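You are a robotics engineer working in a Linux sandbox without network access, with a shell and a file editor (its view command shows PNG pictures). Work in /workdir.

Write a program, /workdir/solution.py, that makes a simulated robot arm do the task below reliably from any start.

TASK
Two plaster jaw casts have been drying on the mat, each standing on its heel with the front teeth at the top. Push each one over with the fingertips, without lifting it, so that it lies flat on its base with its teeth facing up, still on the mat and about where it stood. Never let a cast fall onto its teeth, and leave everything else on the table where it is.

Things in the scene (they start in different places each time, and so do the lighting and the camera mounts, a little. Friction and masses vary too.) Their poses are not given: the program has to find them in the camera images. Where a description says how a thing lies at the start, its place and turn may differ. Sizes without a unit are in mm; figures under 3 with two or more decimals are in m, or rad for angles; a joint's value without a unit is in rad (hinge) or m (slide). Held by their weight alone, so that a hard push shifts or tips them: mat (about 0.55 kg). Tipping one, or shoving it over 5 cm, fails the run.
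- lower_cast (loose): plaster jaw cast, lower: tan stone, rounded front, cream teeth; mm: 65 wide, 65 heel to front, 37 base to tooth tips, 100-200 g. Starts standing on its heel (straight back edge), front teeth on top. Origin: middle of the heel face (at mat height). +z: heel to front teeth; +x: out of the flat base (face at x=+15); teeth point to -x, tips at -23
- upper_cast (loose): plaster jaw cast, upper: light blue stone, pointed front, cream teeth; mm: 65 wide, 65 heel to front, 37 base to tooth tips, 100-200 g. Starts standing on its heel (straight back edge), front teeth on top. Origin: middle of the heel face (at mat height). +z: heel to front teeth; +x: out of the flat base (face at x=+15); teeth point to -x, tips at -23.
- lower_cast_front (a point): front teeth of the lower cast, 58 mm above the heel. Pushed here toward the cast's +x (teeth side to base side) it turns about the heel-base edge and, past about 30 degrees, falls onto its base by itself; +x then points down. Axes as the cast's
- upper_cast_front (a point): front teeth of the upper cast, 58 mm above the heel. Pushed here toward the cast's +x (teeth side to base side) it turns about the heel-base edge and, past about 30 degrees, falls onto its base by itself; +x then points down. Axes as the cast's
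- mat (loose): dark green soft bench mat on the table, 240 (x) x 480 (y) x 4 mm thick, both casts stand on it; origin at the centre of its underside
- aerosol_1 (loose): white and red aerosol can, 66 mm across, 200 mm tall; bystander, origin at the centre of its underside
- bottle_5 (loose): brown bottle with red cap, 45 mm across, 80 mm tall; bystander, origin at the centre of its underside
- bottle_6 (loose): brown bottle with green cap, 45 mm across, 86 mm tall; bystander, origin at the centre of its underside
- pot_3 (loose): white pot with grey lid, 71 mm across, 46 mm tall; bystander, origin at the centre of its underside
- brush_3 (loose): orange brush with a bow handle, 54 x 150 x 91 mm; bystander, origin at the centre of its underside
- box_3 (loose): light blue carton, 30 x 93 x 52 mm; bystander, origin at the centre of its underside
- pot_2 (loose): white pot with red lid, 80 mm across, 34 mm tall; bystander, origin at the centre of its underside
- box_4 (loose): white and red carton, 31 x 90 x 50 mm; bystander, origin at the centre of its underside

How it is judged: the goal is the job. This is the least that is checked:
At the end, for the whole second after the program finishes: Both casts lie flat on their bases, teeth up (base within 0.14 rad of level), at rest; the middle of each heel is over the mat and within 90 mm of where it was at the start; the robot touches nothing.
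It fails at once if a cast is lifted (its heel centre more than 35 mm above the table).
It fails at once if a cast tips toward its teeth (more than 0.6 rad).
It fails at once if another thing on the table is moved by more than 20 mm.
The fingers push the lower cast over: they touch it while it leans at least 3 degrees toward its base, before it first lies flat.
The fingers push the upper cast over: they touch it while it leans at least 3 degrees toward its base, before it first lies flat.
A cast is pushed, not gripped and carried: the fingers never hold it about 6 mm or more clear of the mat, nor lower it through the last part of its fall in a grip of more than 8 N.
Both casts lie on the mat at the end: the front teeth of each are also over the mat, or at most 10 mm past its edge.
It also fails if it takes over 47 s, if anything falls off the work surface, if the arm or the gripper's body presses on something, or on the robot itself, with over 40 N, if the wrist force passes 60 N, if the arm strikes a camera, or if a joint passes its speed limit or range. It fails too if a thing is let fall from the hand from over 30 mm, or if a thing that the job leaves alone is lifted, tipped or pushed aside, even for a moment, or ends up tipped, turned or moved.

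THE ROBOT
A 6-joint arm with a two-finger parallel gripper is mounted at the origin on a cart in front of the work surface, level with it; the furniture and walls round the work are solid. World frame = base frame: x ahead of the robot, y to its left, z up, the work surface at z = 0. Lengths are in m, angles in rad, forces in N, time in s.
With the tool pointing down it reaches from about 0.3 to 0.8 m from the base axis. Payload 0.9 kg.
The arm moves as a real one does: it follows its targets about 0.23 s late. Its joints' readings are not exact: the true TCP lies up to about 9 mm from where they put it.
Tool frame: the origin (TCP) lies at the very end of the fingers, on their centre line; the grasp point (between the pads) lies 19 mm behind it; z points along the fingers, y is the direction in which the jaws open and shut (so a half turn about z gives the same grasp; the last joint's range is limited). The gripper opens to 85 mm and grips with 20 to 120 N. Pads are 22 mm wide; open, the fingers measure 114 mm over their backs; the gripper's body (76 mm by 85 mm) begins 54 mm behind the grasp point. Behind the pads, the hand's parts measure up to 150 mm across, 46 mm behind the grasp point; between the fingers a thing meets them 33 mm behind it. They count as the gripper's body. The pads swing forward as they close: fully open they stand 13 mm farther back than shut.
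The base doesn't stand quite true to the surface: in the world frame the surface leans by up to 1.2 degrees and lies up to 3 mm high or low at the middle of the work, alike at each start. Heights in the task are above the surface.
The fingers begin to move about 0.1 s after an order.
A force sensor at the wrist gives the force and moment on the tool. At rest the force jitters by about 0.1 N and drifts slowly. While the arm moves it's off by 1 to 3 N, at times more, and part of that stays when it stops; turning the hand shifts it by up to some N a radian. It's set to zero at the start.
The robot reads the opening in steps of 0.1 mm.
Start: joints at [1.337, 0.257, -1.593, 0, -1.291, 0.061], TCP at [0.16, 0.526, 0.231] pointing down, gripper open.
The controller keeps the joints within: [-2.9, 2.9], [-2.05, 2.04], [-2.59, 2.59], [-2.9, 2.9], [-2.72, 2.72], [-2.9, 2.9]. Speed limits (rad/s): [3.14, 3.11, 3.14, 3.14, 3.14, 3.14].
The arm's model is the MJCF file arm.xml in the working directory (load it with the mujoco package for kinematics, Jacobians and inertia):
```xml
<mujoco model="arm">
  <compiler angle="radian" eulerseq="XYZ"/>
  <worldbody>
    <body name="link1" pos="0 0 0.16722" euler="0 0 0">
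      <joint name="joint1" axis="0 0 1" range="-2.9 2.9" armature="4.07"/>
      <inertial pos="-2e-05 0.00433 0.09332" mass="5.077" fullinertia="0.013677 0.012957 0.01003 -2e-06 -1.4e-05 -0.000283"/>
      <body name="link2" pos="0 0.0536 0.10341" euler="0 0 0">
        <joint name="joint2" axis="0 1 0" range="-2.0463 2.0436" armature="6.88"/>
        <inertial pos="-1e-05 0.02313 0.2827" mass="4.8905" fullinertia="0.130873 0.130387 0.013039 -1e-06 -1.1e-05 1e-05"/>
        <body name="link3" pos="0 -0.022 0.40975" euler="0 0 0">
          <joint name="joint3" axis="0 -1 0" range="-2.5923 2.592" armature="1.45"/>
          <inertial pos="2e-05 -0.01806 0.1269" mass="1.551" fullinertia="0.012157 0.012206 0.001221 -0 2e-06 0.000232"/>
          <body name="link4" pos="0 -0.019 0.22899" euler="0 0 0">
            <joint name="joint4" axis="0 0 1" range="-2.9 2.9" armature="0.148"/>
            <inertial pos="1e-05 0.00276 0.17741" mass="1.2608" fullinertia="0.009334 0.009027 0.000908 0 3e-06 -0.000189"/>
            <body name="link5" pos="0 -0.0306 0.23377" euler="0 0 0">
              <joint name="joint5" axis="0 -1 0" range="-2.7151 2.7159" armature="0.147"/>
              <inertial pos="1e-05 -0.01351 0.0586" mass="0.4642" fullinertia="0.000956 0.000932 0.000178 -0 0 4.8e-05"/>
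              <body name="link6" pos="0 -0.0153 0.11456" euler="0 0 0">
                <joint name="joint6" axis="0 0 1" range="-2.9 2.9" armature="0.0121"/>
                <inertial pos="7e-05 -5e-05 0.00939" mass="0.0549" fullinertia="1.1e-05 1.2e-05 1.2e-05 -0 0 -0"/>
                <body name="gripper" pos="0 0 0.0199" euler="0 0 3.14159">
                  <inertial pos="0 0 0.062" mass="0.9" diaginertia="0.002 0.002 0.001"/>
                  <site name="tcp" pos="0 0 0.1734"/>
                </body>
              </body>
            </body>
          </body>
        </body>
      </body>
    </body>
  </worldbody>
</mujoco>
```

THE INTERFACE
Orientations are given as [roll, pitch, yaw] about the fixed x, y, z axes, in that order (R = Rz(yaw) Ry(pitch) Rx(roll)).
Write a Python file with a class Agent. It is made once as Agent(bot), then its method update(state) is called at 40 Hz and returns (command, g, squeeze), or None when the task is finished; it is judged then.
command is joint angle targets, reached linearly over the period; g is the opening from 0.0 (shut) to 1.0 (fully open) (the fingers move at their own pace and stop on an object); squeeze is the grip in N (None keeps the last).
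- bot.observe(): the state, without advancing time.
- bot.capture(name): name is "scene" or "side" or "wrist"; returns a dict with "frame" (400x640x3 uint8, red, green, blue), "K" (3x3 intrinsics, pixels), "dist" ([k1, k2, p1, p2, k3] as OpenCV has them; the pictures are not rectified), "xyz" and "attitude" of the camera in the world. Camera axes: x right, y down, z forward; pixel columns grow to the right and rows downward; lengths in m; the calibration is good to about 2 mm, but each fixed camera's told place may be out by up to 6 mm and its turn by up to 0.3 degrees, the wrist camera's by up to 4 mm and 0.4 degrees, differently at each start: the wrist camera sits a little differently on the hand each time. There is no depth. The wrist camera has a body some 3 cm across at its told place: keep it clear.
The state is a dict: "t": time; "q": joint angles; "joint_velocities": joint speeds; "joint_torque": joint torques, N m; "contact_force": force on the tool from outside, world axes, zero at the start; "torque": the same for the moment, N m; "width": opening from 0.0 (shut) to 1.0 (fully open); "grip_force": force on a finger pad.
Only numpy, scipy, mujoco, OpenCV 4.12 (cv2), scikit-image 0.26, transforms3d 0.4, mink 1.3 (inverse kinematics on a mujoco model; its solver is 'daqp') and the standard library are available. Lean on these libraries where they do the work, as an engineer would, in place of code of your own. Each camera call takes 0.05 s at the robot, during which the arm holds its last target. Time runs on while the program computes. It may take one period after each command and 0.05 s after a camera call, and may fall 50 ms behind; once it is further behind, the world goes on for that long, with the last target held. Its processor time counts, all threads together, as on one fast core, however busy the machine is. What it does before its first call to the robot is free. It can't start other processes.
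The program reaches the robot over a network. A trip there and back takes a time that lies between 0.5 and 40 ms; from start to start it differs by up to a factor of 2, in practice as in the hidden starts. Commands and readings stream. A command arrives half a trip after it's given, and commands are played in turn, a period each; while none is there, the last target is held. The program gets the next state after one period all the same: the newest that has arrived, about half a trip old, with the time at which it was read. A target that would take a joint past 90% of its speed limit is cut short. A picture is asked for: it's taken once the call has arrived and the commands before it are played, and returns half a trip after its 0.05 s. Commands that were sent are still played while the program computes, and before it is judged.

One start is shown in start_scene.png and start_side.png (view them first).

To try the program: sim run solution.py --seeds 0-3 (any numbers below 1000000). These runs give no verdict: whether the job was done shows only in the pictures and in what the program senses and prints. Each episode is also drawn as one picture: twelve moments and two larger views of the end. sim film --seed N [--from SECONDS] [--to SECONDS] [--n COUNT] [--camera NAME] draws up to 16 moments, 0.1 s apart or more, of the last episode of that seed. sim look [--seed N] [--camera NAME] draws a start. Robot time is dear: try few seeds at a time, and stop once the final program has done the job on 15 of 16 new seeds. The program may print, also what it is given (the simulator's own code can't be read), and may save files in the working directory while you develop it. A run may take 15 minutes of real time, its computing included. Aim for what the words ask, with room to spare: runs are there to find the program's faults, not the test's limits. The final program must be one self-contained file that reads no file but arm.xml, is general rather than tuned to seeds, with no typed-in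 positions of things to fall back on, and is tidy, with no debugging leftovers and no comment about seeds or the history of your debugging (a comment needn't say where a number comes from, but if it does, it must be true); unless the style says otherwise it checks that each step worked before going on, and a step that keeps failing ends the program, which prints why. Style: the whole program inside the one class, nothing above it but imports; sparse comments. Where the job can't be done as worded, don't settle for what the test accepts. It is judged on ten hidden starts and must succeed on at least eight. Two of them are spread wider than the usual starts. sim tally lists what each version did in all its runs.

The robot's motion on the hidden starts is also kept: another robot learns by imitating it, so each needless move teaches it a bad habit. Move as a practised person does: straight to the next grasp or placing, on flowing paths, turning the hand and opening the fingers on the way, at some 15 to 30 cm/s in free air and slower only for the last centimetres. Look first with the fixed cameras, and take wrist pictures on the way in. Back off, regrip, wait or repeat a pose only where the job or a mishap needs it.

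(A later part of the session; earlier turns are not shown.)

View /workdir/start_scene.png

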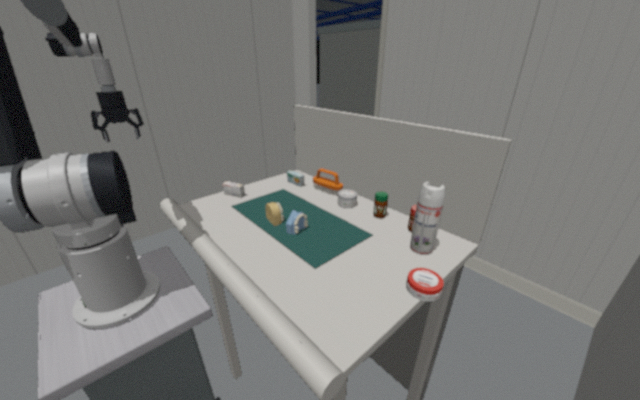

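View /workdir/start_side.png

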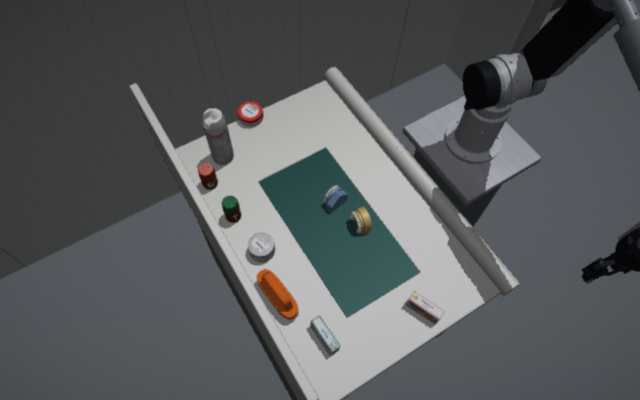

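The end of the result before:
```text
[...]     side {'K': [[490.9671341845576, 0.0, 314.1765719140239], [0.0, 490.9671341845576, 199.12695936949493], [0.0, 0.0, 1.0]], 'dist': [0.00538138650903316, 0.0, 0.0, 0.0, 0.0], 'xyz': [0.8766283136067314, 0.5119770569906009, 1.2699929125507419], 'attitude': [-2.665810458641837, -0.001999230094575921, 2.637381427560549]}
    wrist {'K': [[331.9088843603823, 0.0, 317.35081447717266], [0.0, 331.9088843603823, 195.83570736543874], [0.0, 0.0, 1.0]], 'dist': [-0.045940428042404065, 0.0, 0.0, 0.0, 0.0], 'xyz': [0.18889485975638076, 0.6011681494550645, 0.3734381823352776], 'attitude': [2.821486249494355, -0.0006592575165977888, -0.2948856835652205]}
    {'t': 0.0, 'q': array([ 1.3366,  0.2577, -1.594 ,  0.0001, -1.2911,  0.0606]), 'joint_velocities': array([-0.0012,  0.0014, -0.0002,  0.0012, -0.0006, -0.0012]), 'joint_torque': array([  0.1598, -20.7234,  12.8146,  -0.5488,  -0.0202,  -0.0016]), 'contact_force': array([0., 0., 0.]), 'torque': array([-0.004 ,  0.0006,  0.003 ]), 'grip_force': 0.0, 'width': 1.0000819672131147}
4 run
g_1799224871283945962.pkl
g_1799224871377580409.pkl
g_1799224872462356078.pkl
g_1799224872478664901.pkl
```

```bash
cd /workdir; cat > dev/ortho.py <<'E'
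import pickle,glob,cv2,numpy as np,mujoco
from scipy.spatial.transform import Rotation as Ro
np.set_printoptions(precision=4,suppress=True)
def proj(c,P):
    R=Ro.from_euler('xyz',c['attitude']).as_matrix()
    p=(P-np.array(c['xyz']))@R
    u=p[...,:2]/p[...,2:]; r2=(u**2).sum(-1,keepdims=True)
    u=u*(1+c['dist'][0]*r2); K=np.array(c['K'])
    return u*K[0,0]+K[:2,2]
if __name__=='__main__':
  rows=[];zs=[]
  for f in sorted(glob.glob('data/g_*.pkl')):
    d=pickle.load(open(f,'rb'))
    X,Y=np.meshgrid(np.arange(.2,.95,.0015),np.arange(.55,-.55,-.0015))
    P=np.stack([X,Y,0*X],-1)
    col=[]
    for n in ('side','scene'):
        u=proj(d[n],P).astype('f4')
        col.append(cv2.remap(d[n]['frame'],u[...,0],u[...,1],1)[...,::-1])
    rows.append(np.vstack(col))
    z=[]
    for n in ('side','scene'):
        u=proj(d[n],np.array([.5,0,.02])).astype(int)
        z.append(cv2.resize(d[n]['frame'][u[1]-50:u[1]+50,u[0]-70:u[0]+70,::-1],None,fx=4,fy=4,interpolation=cv2.INTER_CUBIC))
    zs.append(np.hstack(z))
  cv2.imwrite('pics/o.png',np.hstack(rows)); cv2.imwrite('pics/z.png',np.vstack(zs))
  m=mujoco.MjModel.from_xml_path('arm.xml');da=mujoco.MjData(m);da.qpos[:]=d['state']['q'];mujoco.mj_kinematics(m,da)
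  R=da.site_xmat[0].reshape(3,3);p=da.site_xpos[0];print(p,R)
  c=d['wrist'];print(R.T@(c['xyz']-p),R.T@Ro.from_euler('xyz',c['attitude']).as_matrix())
E
python dev/ortho.py
```

View /workdir/pics/o.png

View /workdir/pics/z.png

```text
[0.1597 0.526  0.2307] [[ 0.2906  0.9569 -0.0003]
 [ 0.9569 -0.2906 -0.0011]
 [-0.0011  0.     -1.    ]]
[ 0.0803  0.0061 -0.1428] [[-0.0001 -0.9496 -0.3136]
 [ 1.     -0.0003  0.0006]
 [-0.0007 -0.3136  0.9496]]
```

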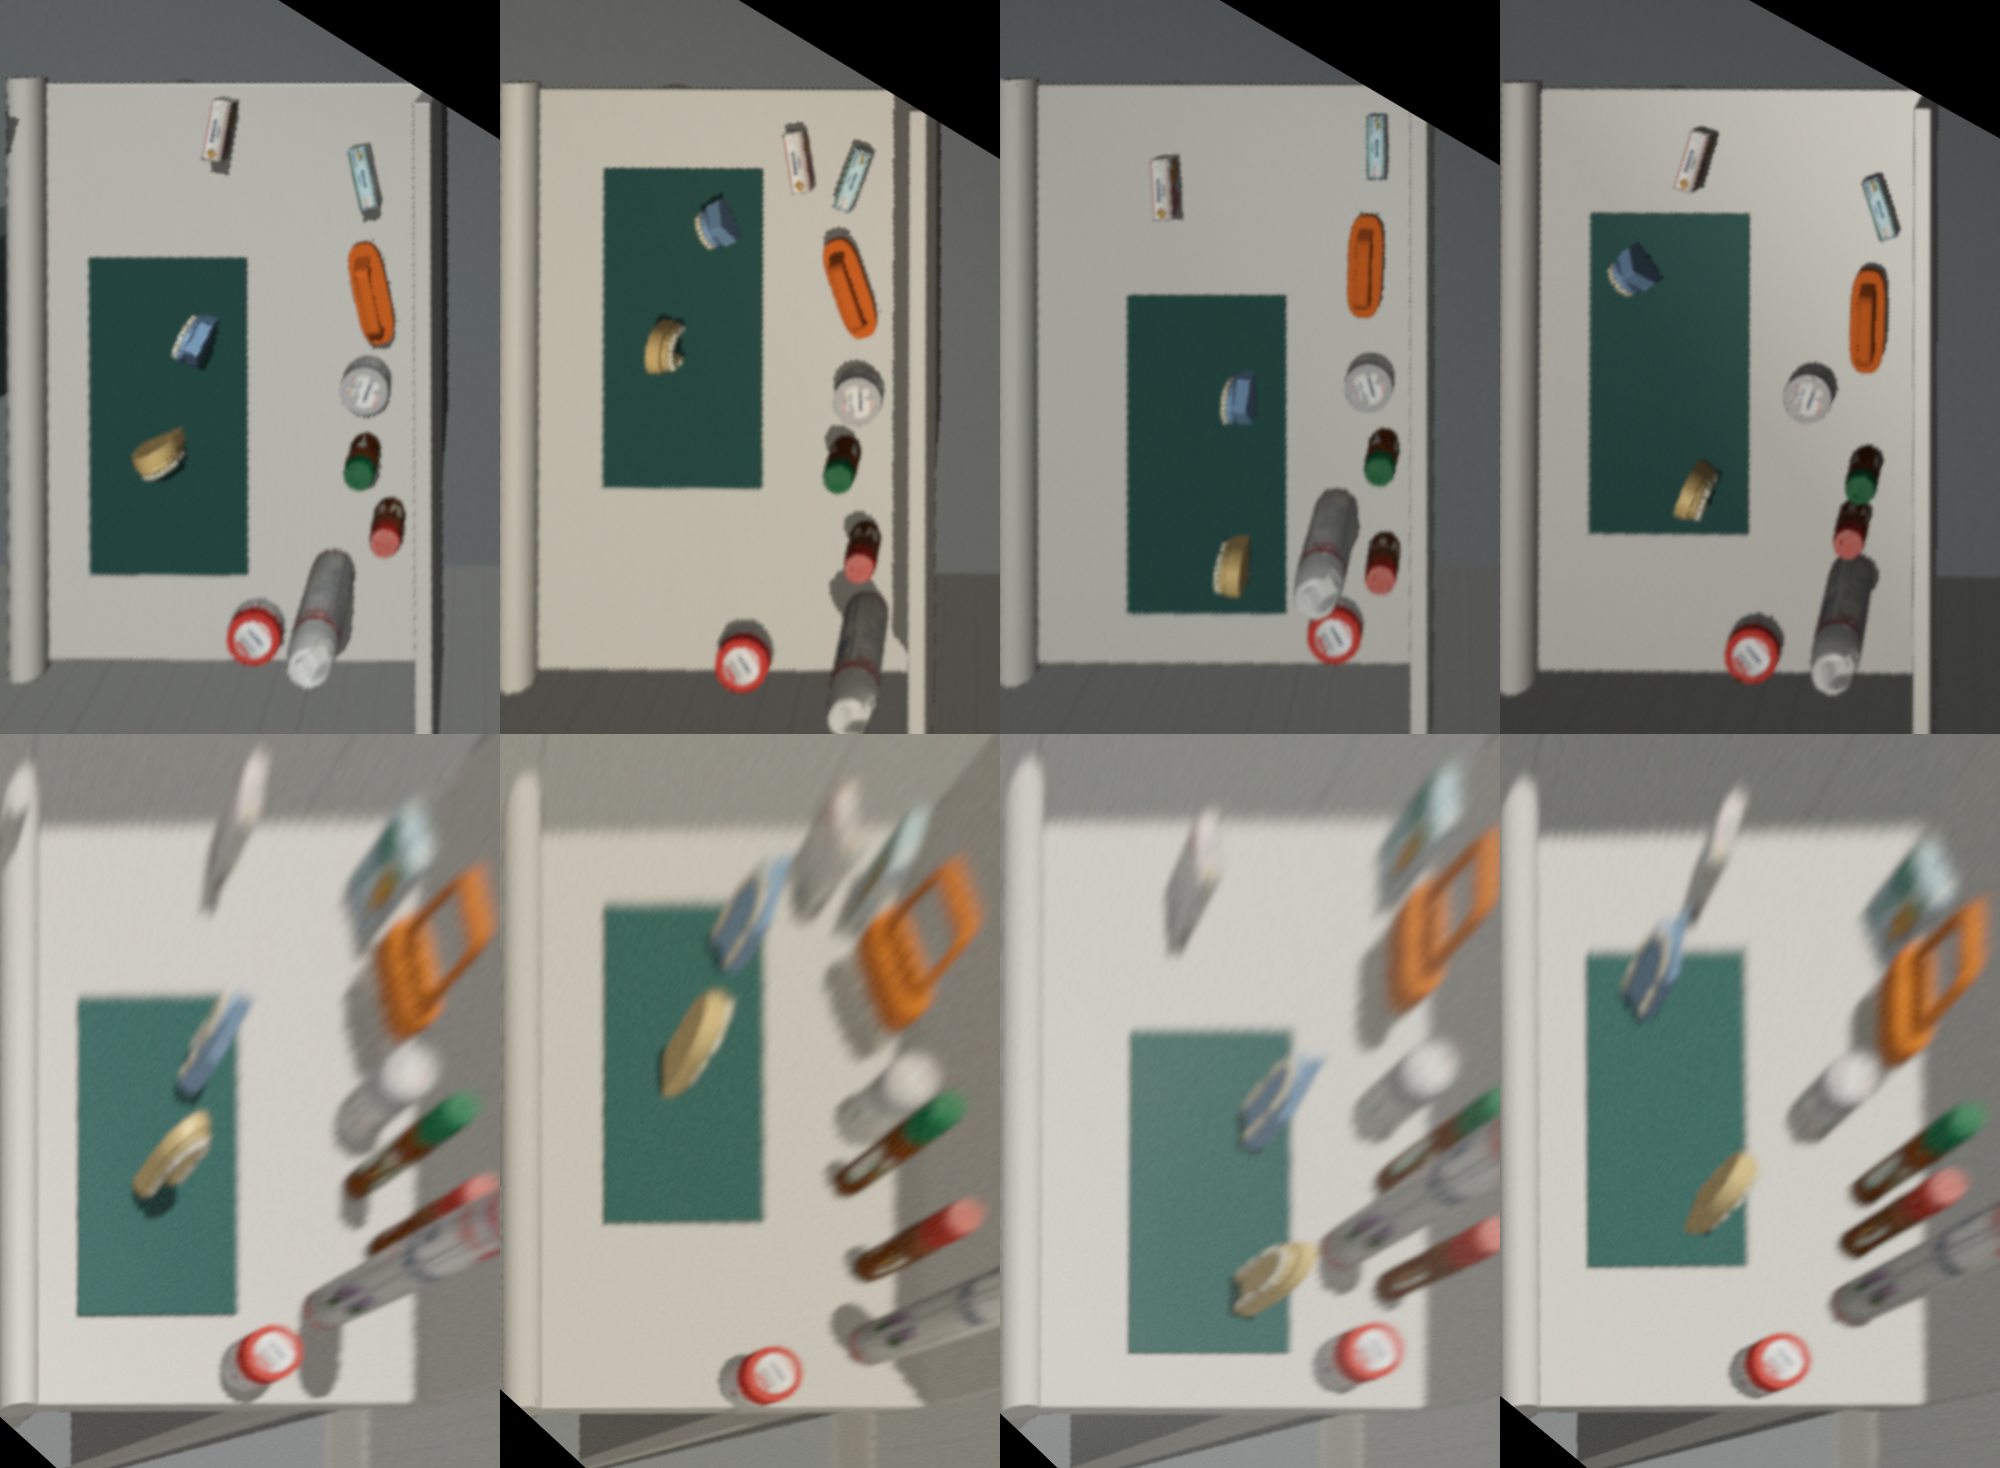

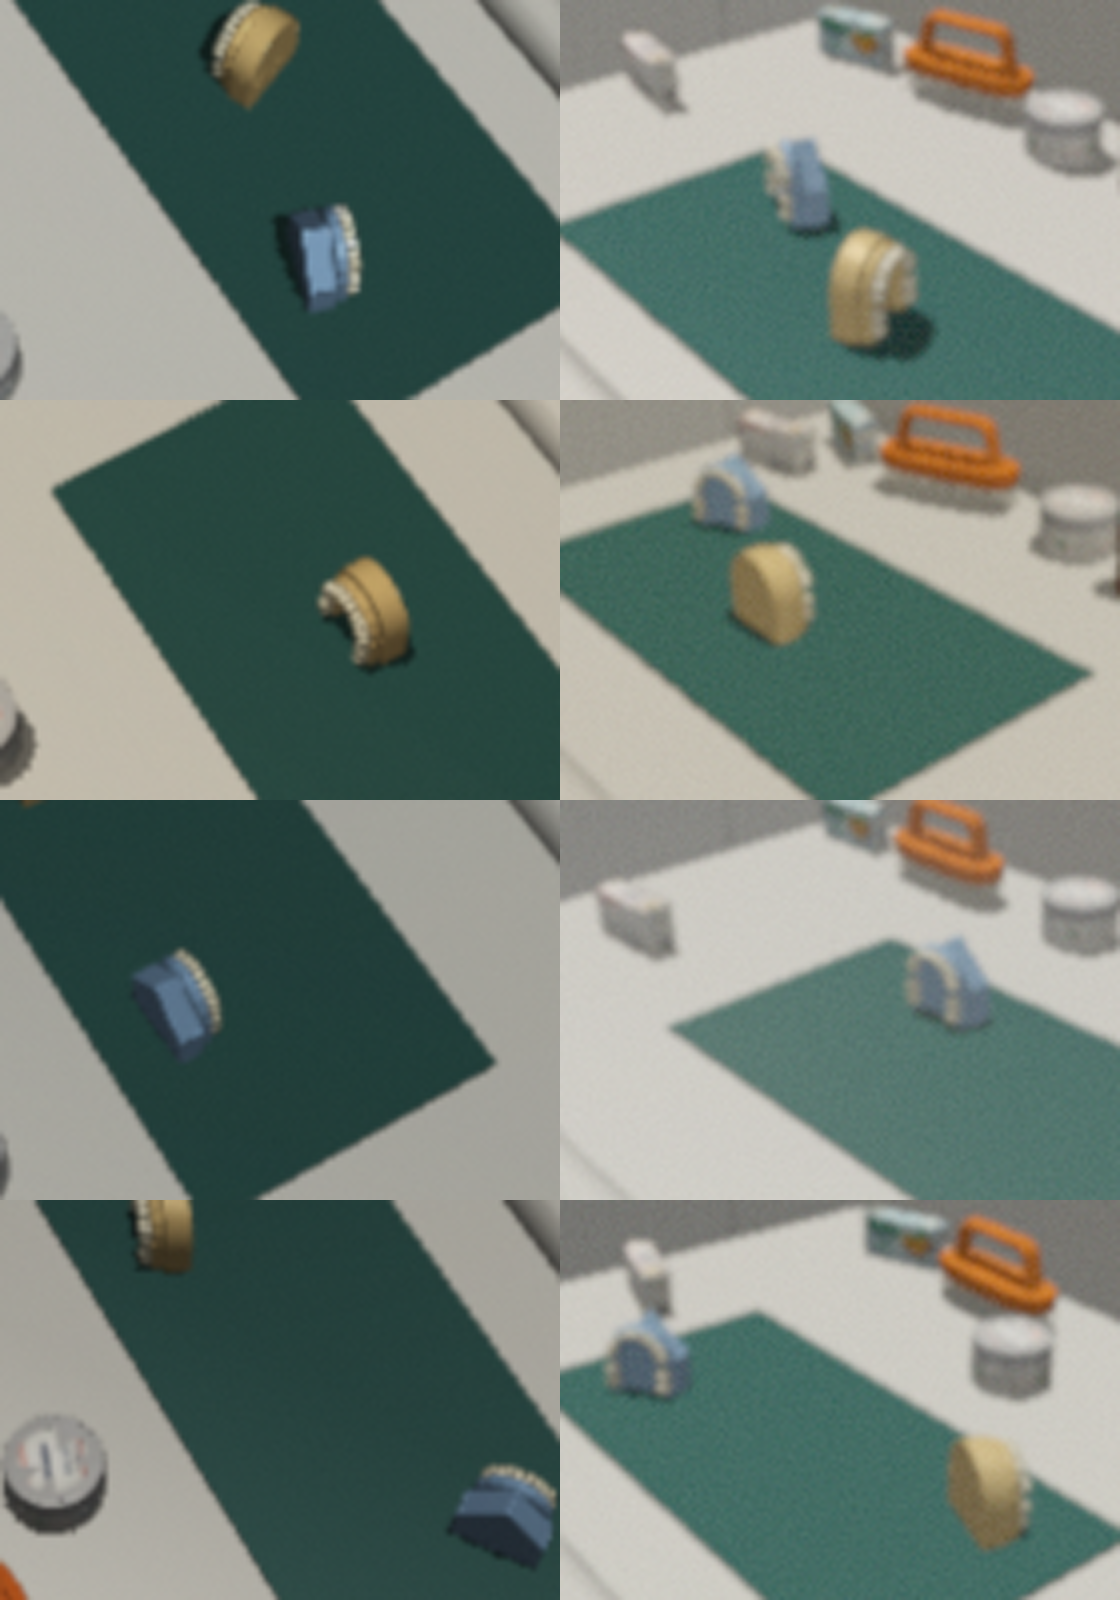

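```bash
cd /workdir; mkdir -p looks; time (for s in $(seq 4 39); do for c in side scene; do f=$(sim look --seed $s --camera $c | awk '{print $2}'); mv $f looks/${c}_$s.png; done; done); python - <<'E'
import cv2,numpy as np
for k,r in enumerate((range(4,22),range(22,40))):
    ims=[cv2.putText(cv2.imread(f'looks/side_{s}.png')[70:380,170:490].copy(),str(s),(5,20),0,.7,(0,255,255),2) for s in r]
    cv2.imwrite(f'pics/m{k}.png',np.vstack([np.hstack(ims[i:i+6]) for i in (0,6,12)]))
E
```

View /workdir/pics/m0.png

View /workdir/pics/m1.png

```text

real	2m54.214s
user	0m3.176s
sys	0m0.971s
```

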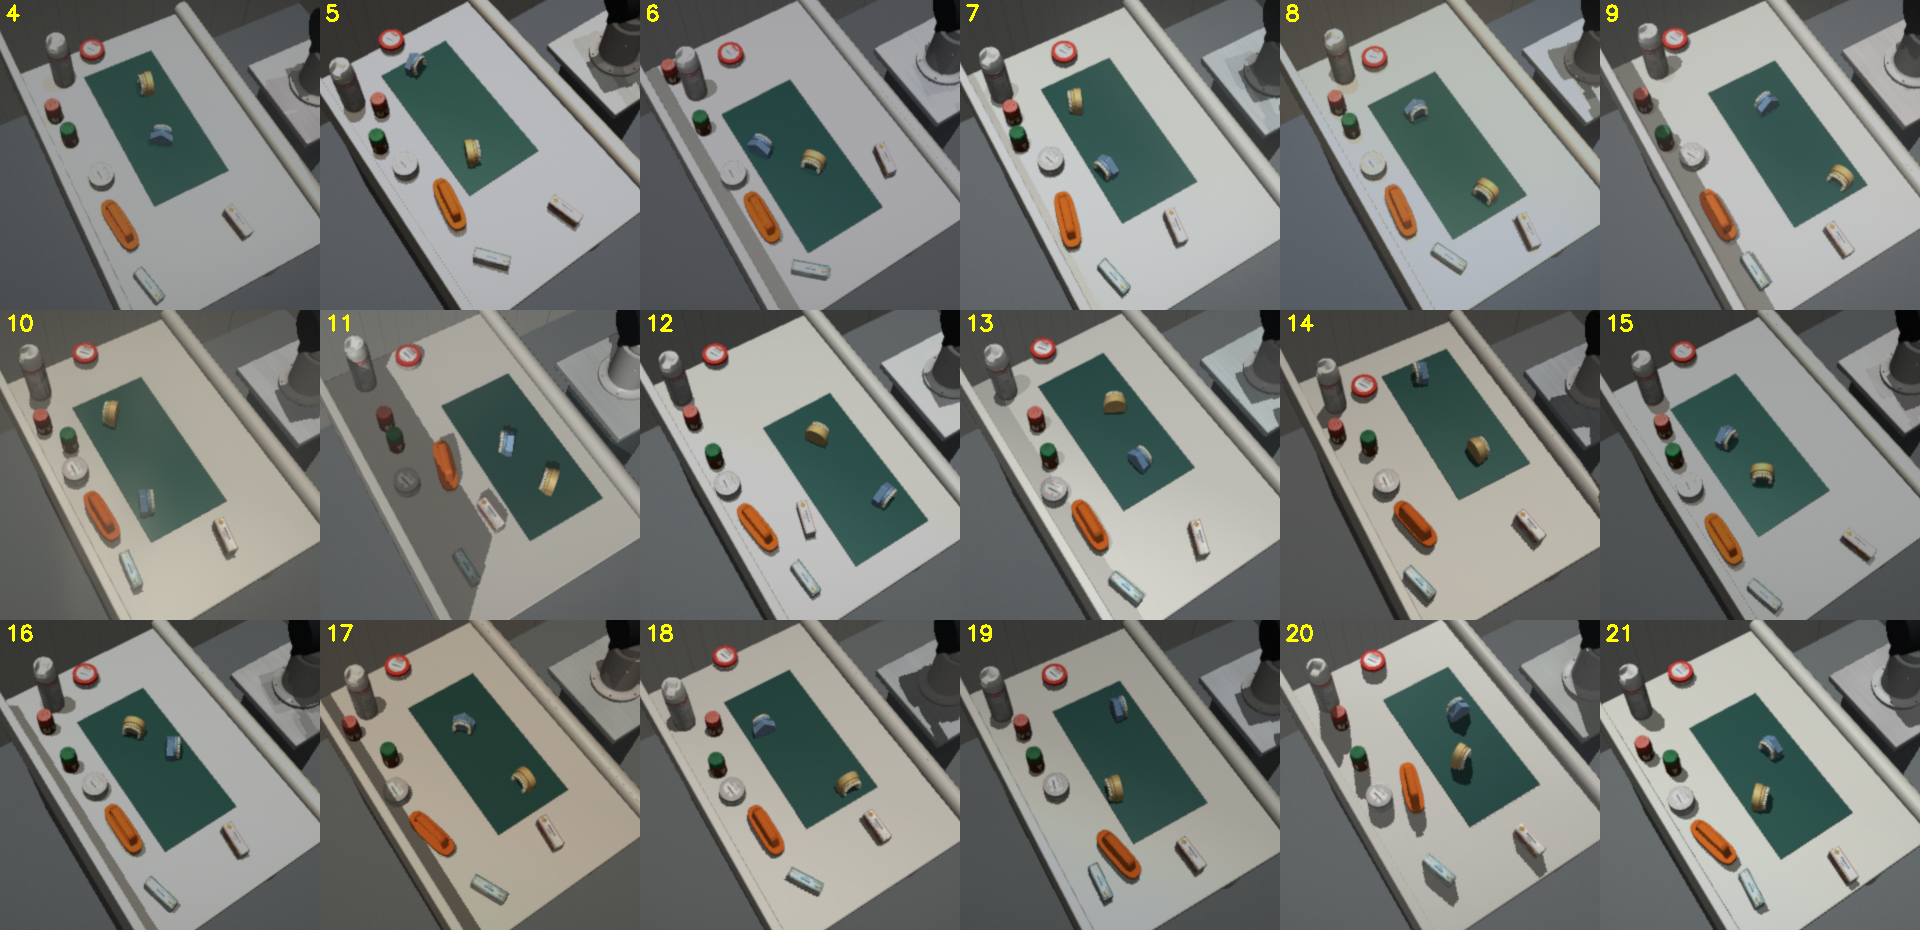

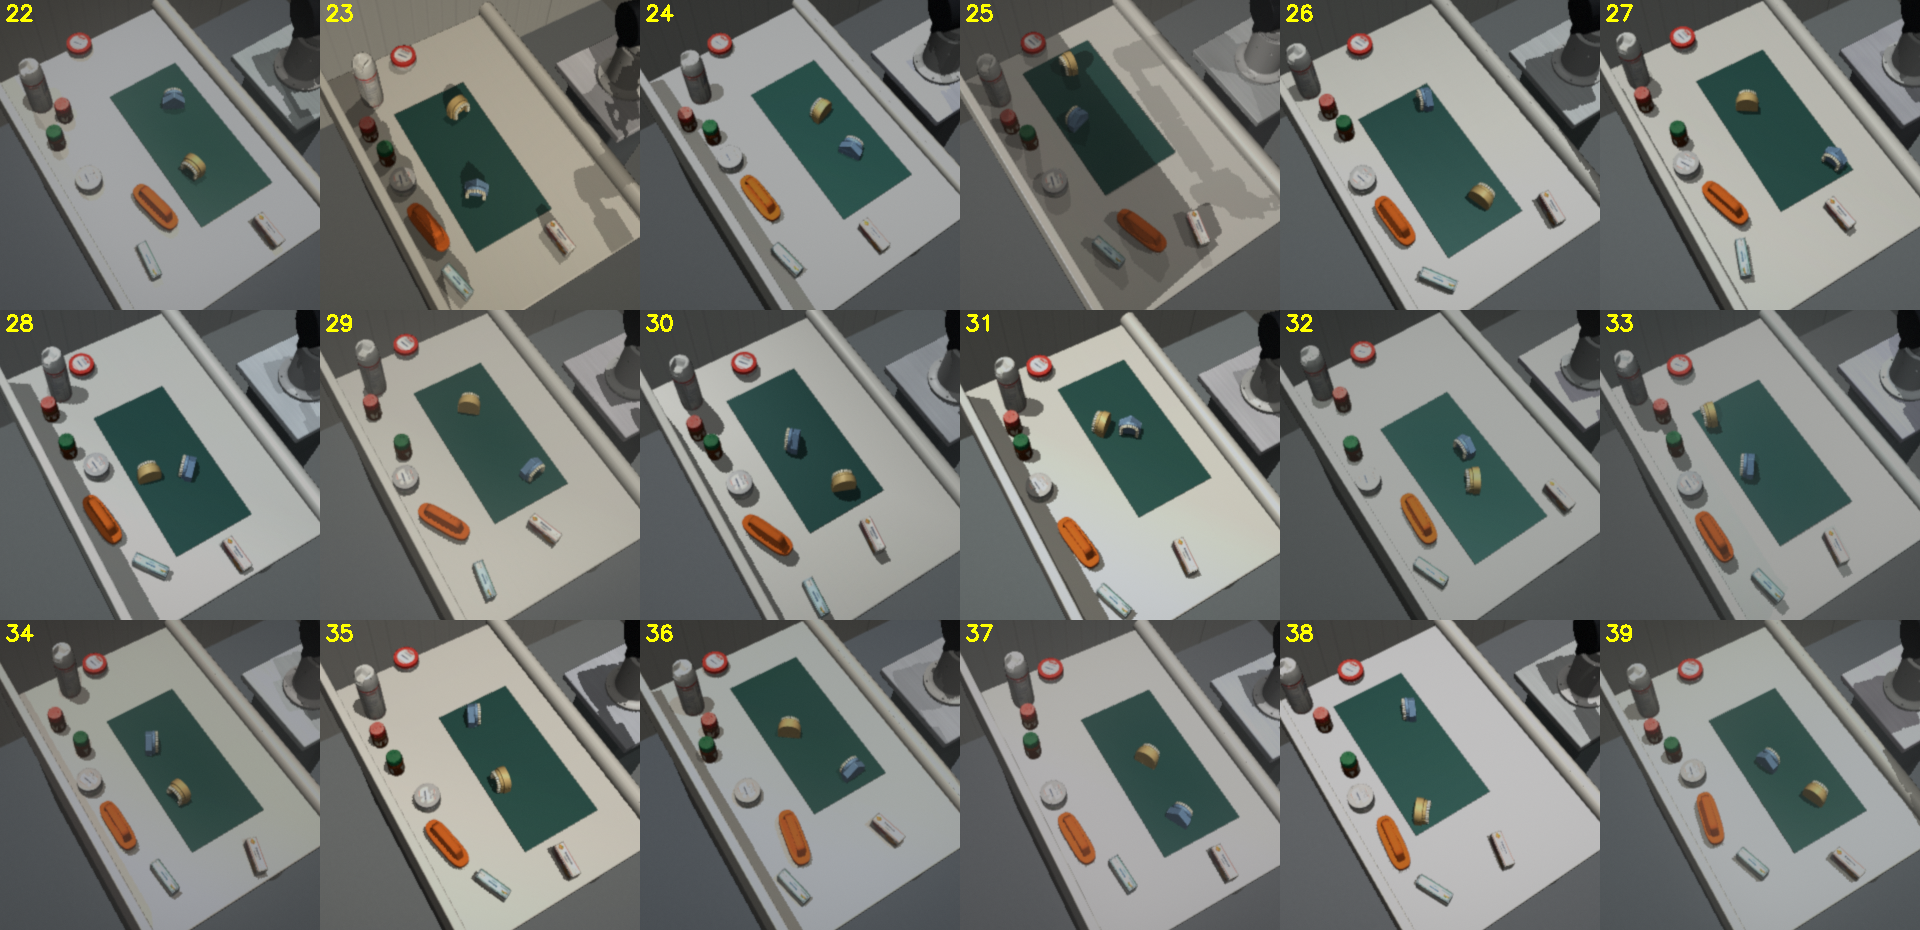

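```bash
cd /workdir; cat > dev/survey.py <<'E'
import pickle, time, numpy as np, mujoco
from scipy.spatial.transform import Rotation as Ro
class Agent:
    def __init__(s, bot):
        s.bot=bot; s.m=mujoco.MjModel.from_xml_path('arm.xml'); s.d=mujoco.MjData(s.m); s.g=s.run(); s.log=[]; s.pics=[]
    def fk(s,q):
        s.d.qpos[:]=q; mujoco.mj_kinematics(s.m,s.d); mujoco.mj_comPos(s.m,s.d)
        return s.d.site_xpos[0].copy(), s.d.site_xmat[0].reshape(3,3).copy()
    def ik(s,p,R,q):
        q=q.copy();J=np.zeros((6,6))
        for _ in range(5):
            a,A=s.fk(q); mujoco.mj_jacSite(s.m,s.d,J[:3],J[3:],0)
            q+=np.linalg.solve(J.T@J+1e-5*np.eye(6),J.T@np.r_[p-a,Ro.from_matrix(R@A.T).as_rotvec()])
        return q
    def snap(s,names=('wrist',)):
        for n in names:
            c=s.bot.capture(n); c['name']=n; c['state']=s.st; s.pics.append(c)
    def go(s,v,T,mid=False):
        a=s.v; v=np.array(v,float); n=int(T*40)
        for i in range(1,n+1):
            u=i/n; u=u*u*(3-2*u); w=a+(v-a)*u
            s.q=s.ik(w[:3],Ro.from_euler('xyz',[np.pi,w[4],w[3]]).as_matrix(),s.q); yield
            if mid and i==n*2//3: s.snap()
        s.v=v
        for _ in range(20): yield
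        s.snap()
    def run(s):
        s.q=np.array(s.st['q']); p,R=s.fk(s.q); s.v=np.r_[p,np.arctan2(R[1,0],R[0,0]),0]
        s.snap(('side','scene'))
        U=np.array([.492,.045]); L=np.array([.442,-.122])
        yield from s.go([.42,.04,.2,0,0],2.5,True)
        yield from s.go([.43,.05,.095,0,0],1,True)
        s.snap(('side','scene'))
        yield from s.go([.36,.09,.075,-.4,-.5],1.2)
        yield from s.go([.49,.13,.095,-1.5,0],1.5,True)
        yield from s.go([.50,-.03,.095,-1.5,0],1.2,True)
        yield from s.go([.43,-.05,.095,-1.2,0],1.)
        yield from s.go([.36,-.12,.095,0,0],1.5)
        yield from s.go([.47,-.24,.095,1.5,-.4],2)
        s.snap(('side','scene'))
        yield from s.go([.46,-.05,.095,1.5,-.2],1.5)
        pickle.dump((s.pics,s.log),open('/workdir/data/survey.pkl','wb'))
    def update(s, st):
        s.st=st
        try: next(s.g)
        except StopIteration: return None
        s.log.append((st,s.q.copy()))
        return s.q,0.0,20
E
sim run dev/survey.py --seeds 0; python - <<'E'
import pickle,cv2,numpy as np
p,l=pickle.load(open('data/survey.pkl','rb'))
w=[c['frame'][...,::-1] for c in p if c['name']=='wrist'];print(len(w))
w+=[c['frame'][...,::-1] for c in p if c['name']=='scene'][1:]
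cv2.imwrite('pics/w.png',np.vstack([np.hstack(w[i:i+3]) for i in range(0,15,3)]))
E
```

View /workdir/pics/w.png

```text
seed 0: ran (20.73 s)
  peaks (forces smoothed over 0.04 s; joint_speed as a share of its limit): {'wrist_N': 0.82, 'joint_speed': 0.63}
seed 0 drawn, picture: /workdir/pics/film_5_0.png
1 run
13
```

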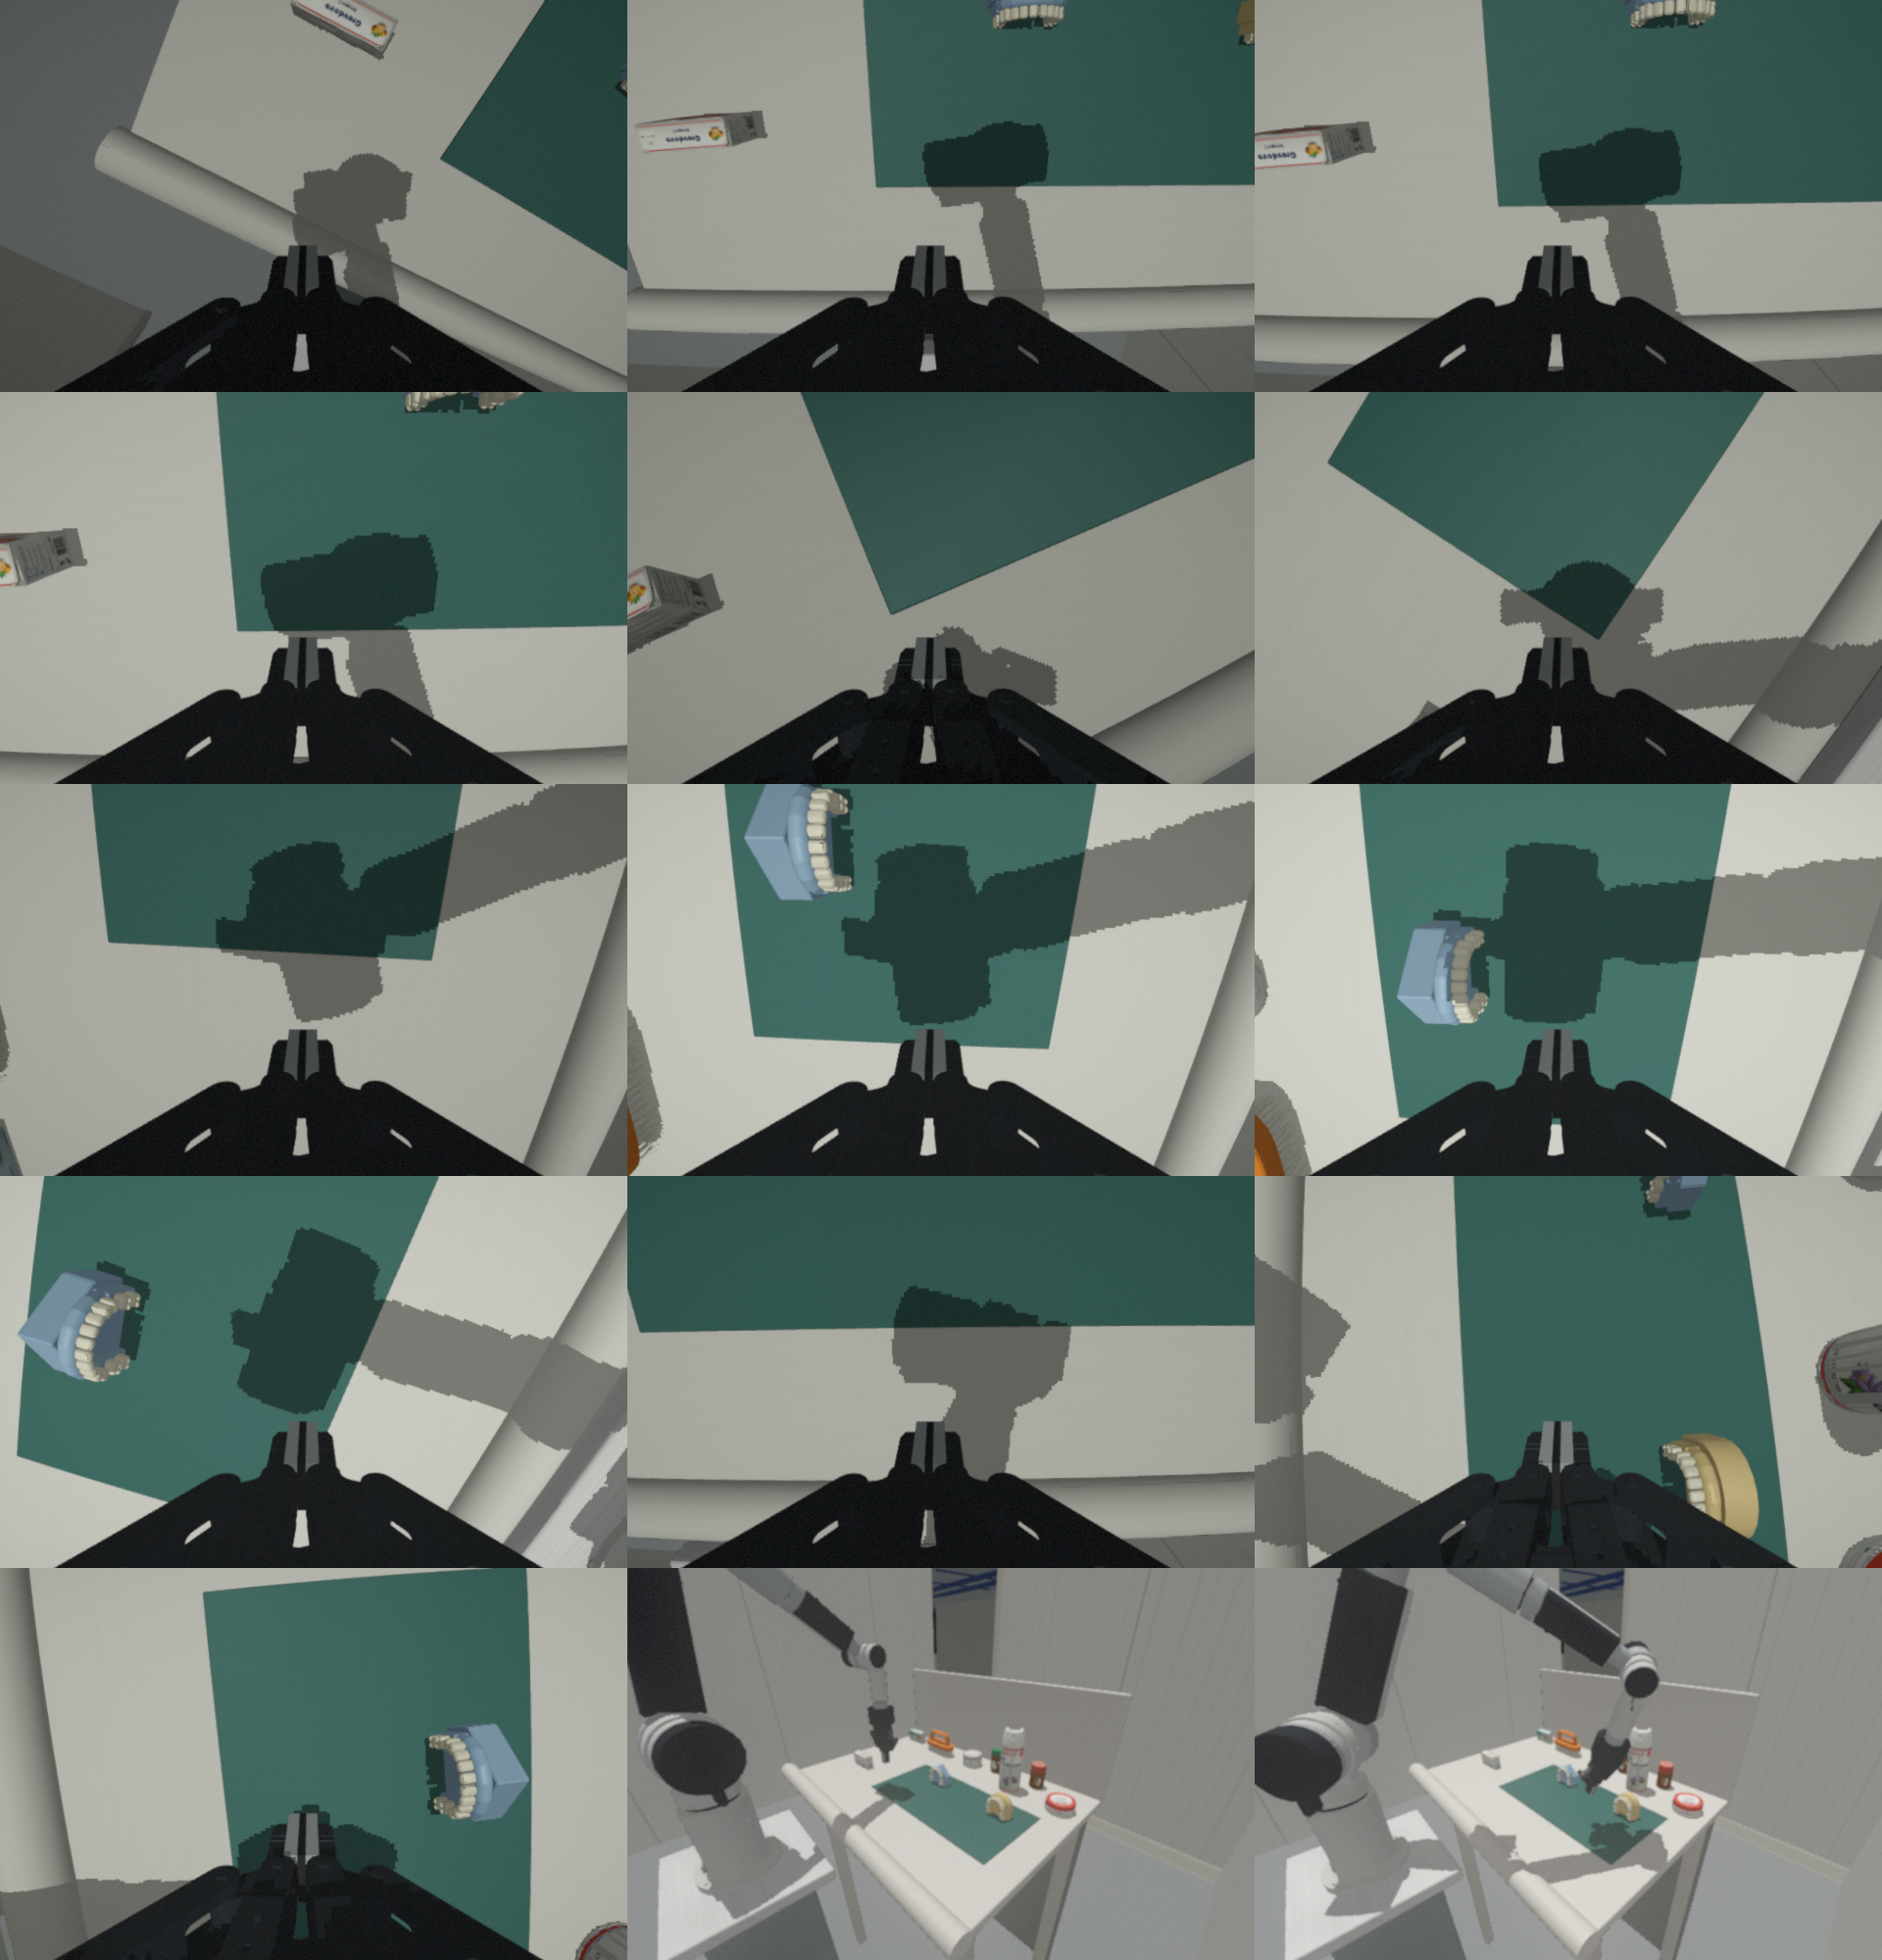

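```bash
cd /workdir; python - <<'E'
import pickle,cv2,numpy as np
np.set_printoptions(precision=4,suppress=True)
p,l=pickle.load(open('data/survey.pkl','rb'))
W=[c for c in p if c['name']=='wrist']
o=[]
for i,(x,y) in ((7,(100,0)),(8,(110,110)),(9,(0,70)),(12,(400,130)),(11,(385,240))):
    o.append(cv2.resize(W[i]['frame'][y:y+160,x:x+160,::-1],None,fx=4,fy=4,interpolation=cv2.INTER_CUBIC))
o.append(cv2.resize(W[8]['frame'][240:400,230:390,::-1]*2,None,fx=4,fy=4,interpolation=cv2.INTER_CUBIC))
cv2.imwrite('pics/z.png',np.vstack([np.hstack(o[:3]),np.hstack(o[3:])]))
print(W[0].keys())
for i in range(95,130,2): print(l[i][0]['t'],l[i][0]['contact_force'],l[i][1]-l[i][0]['q'])
print([ (round(a[0]['t'],3)) for a in l[60:75]])
E
```

View /workdir/pics/z.png

```text
dict_keys(['frame', 'K', 'dist', 'xyz', 'attitude', 'name', 'state'])
2.6 [ 4.8289 -6.3478 -0.4388] [-0.0843  0.0384  0.031  -0.0001  0.0064 -0.0036]
2.65 [ 5.6328 -5.5788 -0.1355] [-0.0699  0.034   0.0278 -0.0001  0.0053 -0.0029]
2.7 [ 5.2275 -4.8774 -1.1653] [-0.0549  0.0289  0.0239 -0.0001  0.0043 -0.0024]
2.75 [ 5.7143 -4.9974 -1.0327] [-0.041   0.0237  0.0196 -0.0001  0.0033 -0.0019]
2.8 [ 6.0584 -6.0527 -1.1079] [-0.0297  0.0186  0.0153 -0.0001  0.0025 -0.0015]
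2.85 [ 5.5806 -6.6874  0.2151] [-0.0212  0.014   0.0114 -0.0001  0.0018 -0.0011]
2.9 [ 5.8825 -6.1973  0.0894] [-0.015   0.0103  0.0084 -0.0001  0.0013 -0.0009]
2.95 [ 5.7552 -5.5987  0.3447] [-0.0106  0.0074  0.0062 -0.0001  0.0009 -0.0007]
3.0 [ 5.0939 -6.4003 -0.1851] [-0.0077  0.0054  0.0045 -0.0001  0.0007 -0.0006]
3.05 [ 5.7214 -5.9093 -0.1402] [-0.0056  0.0039  0.0033 -0.0001  0.0005 -0.0005]
3.1 [ 5.8163 -5.2463 -0.1609] [-0.0042  0.0029  0.0025 -0.0001  0.0004 -0.0004]
3.15 [ 5.5269 -5.9423 -0.709 ] [-0.0032  0.0021  0.0018 -0.0001  0.0003 -0.0003]
3.2 [ 5.2001 -6.043  -0.2581] [-0.0025  0.0016  0.0013 -0.0001  0.0002 -0.0002]
3.325 [ 5.3756 -5.9085 -0.1092] [-0.0012  0.0017 -0.0002 -0.0001  0.0019  0.    ]
3.375 [ 4.9955 -5.9716 -0.1211] [-0.0005  0.0043 -0.0028 -0.0001  0.007   0.0004]
3.425 [ 5.0129 -5.855  -0.0101] [ 0.0004  0.0085 -0.0066 -0.0001  0.0149  0.0011]
3.475 [ 4.864  -5.5519  0.1027] [ 0.0013  0.014  -0.0114 -0.0001  0.0249  0.0019]
3.525 [ 5.1831 -5.4276 -0.2625] [ 0.0024  0.0203 -0.0171 -0.0001  0.0358  0.0029]
[1.642, 1.667, 1.692, 1.717, 1.742, 1.767, 1.792, 1.9, 1.925, 1.95, 1.975, 2.0, 2.025, 2.05, 2.075]
```

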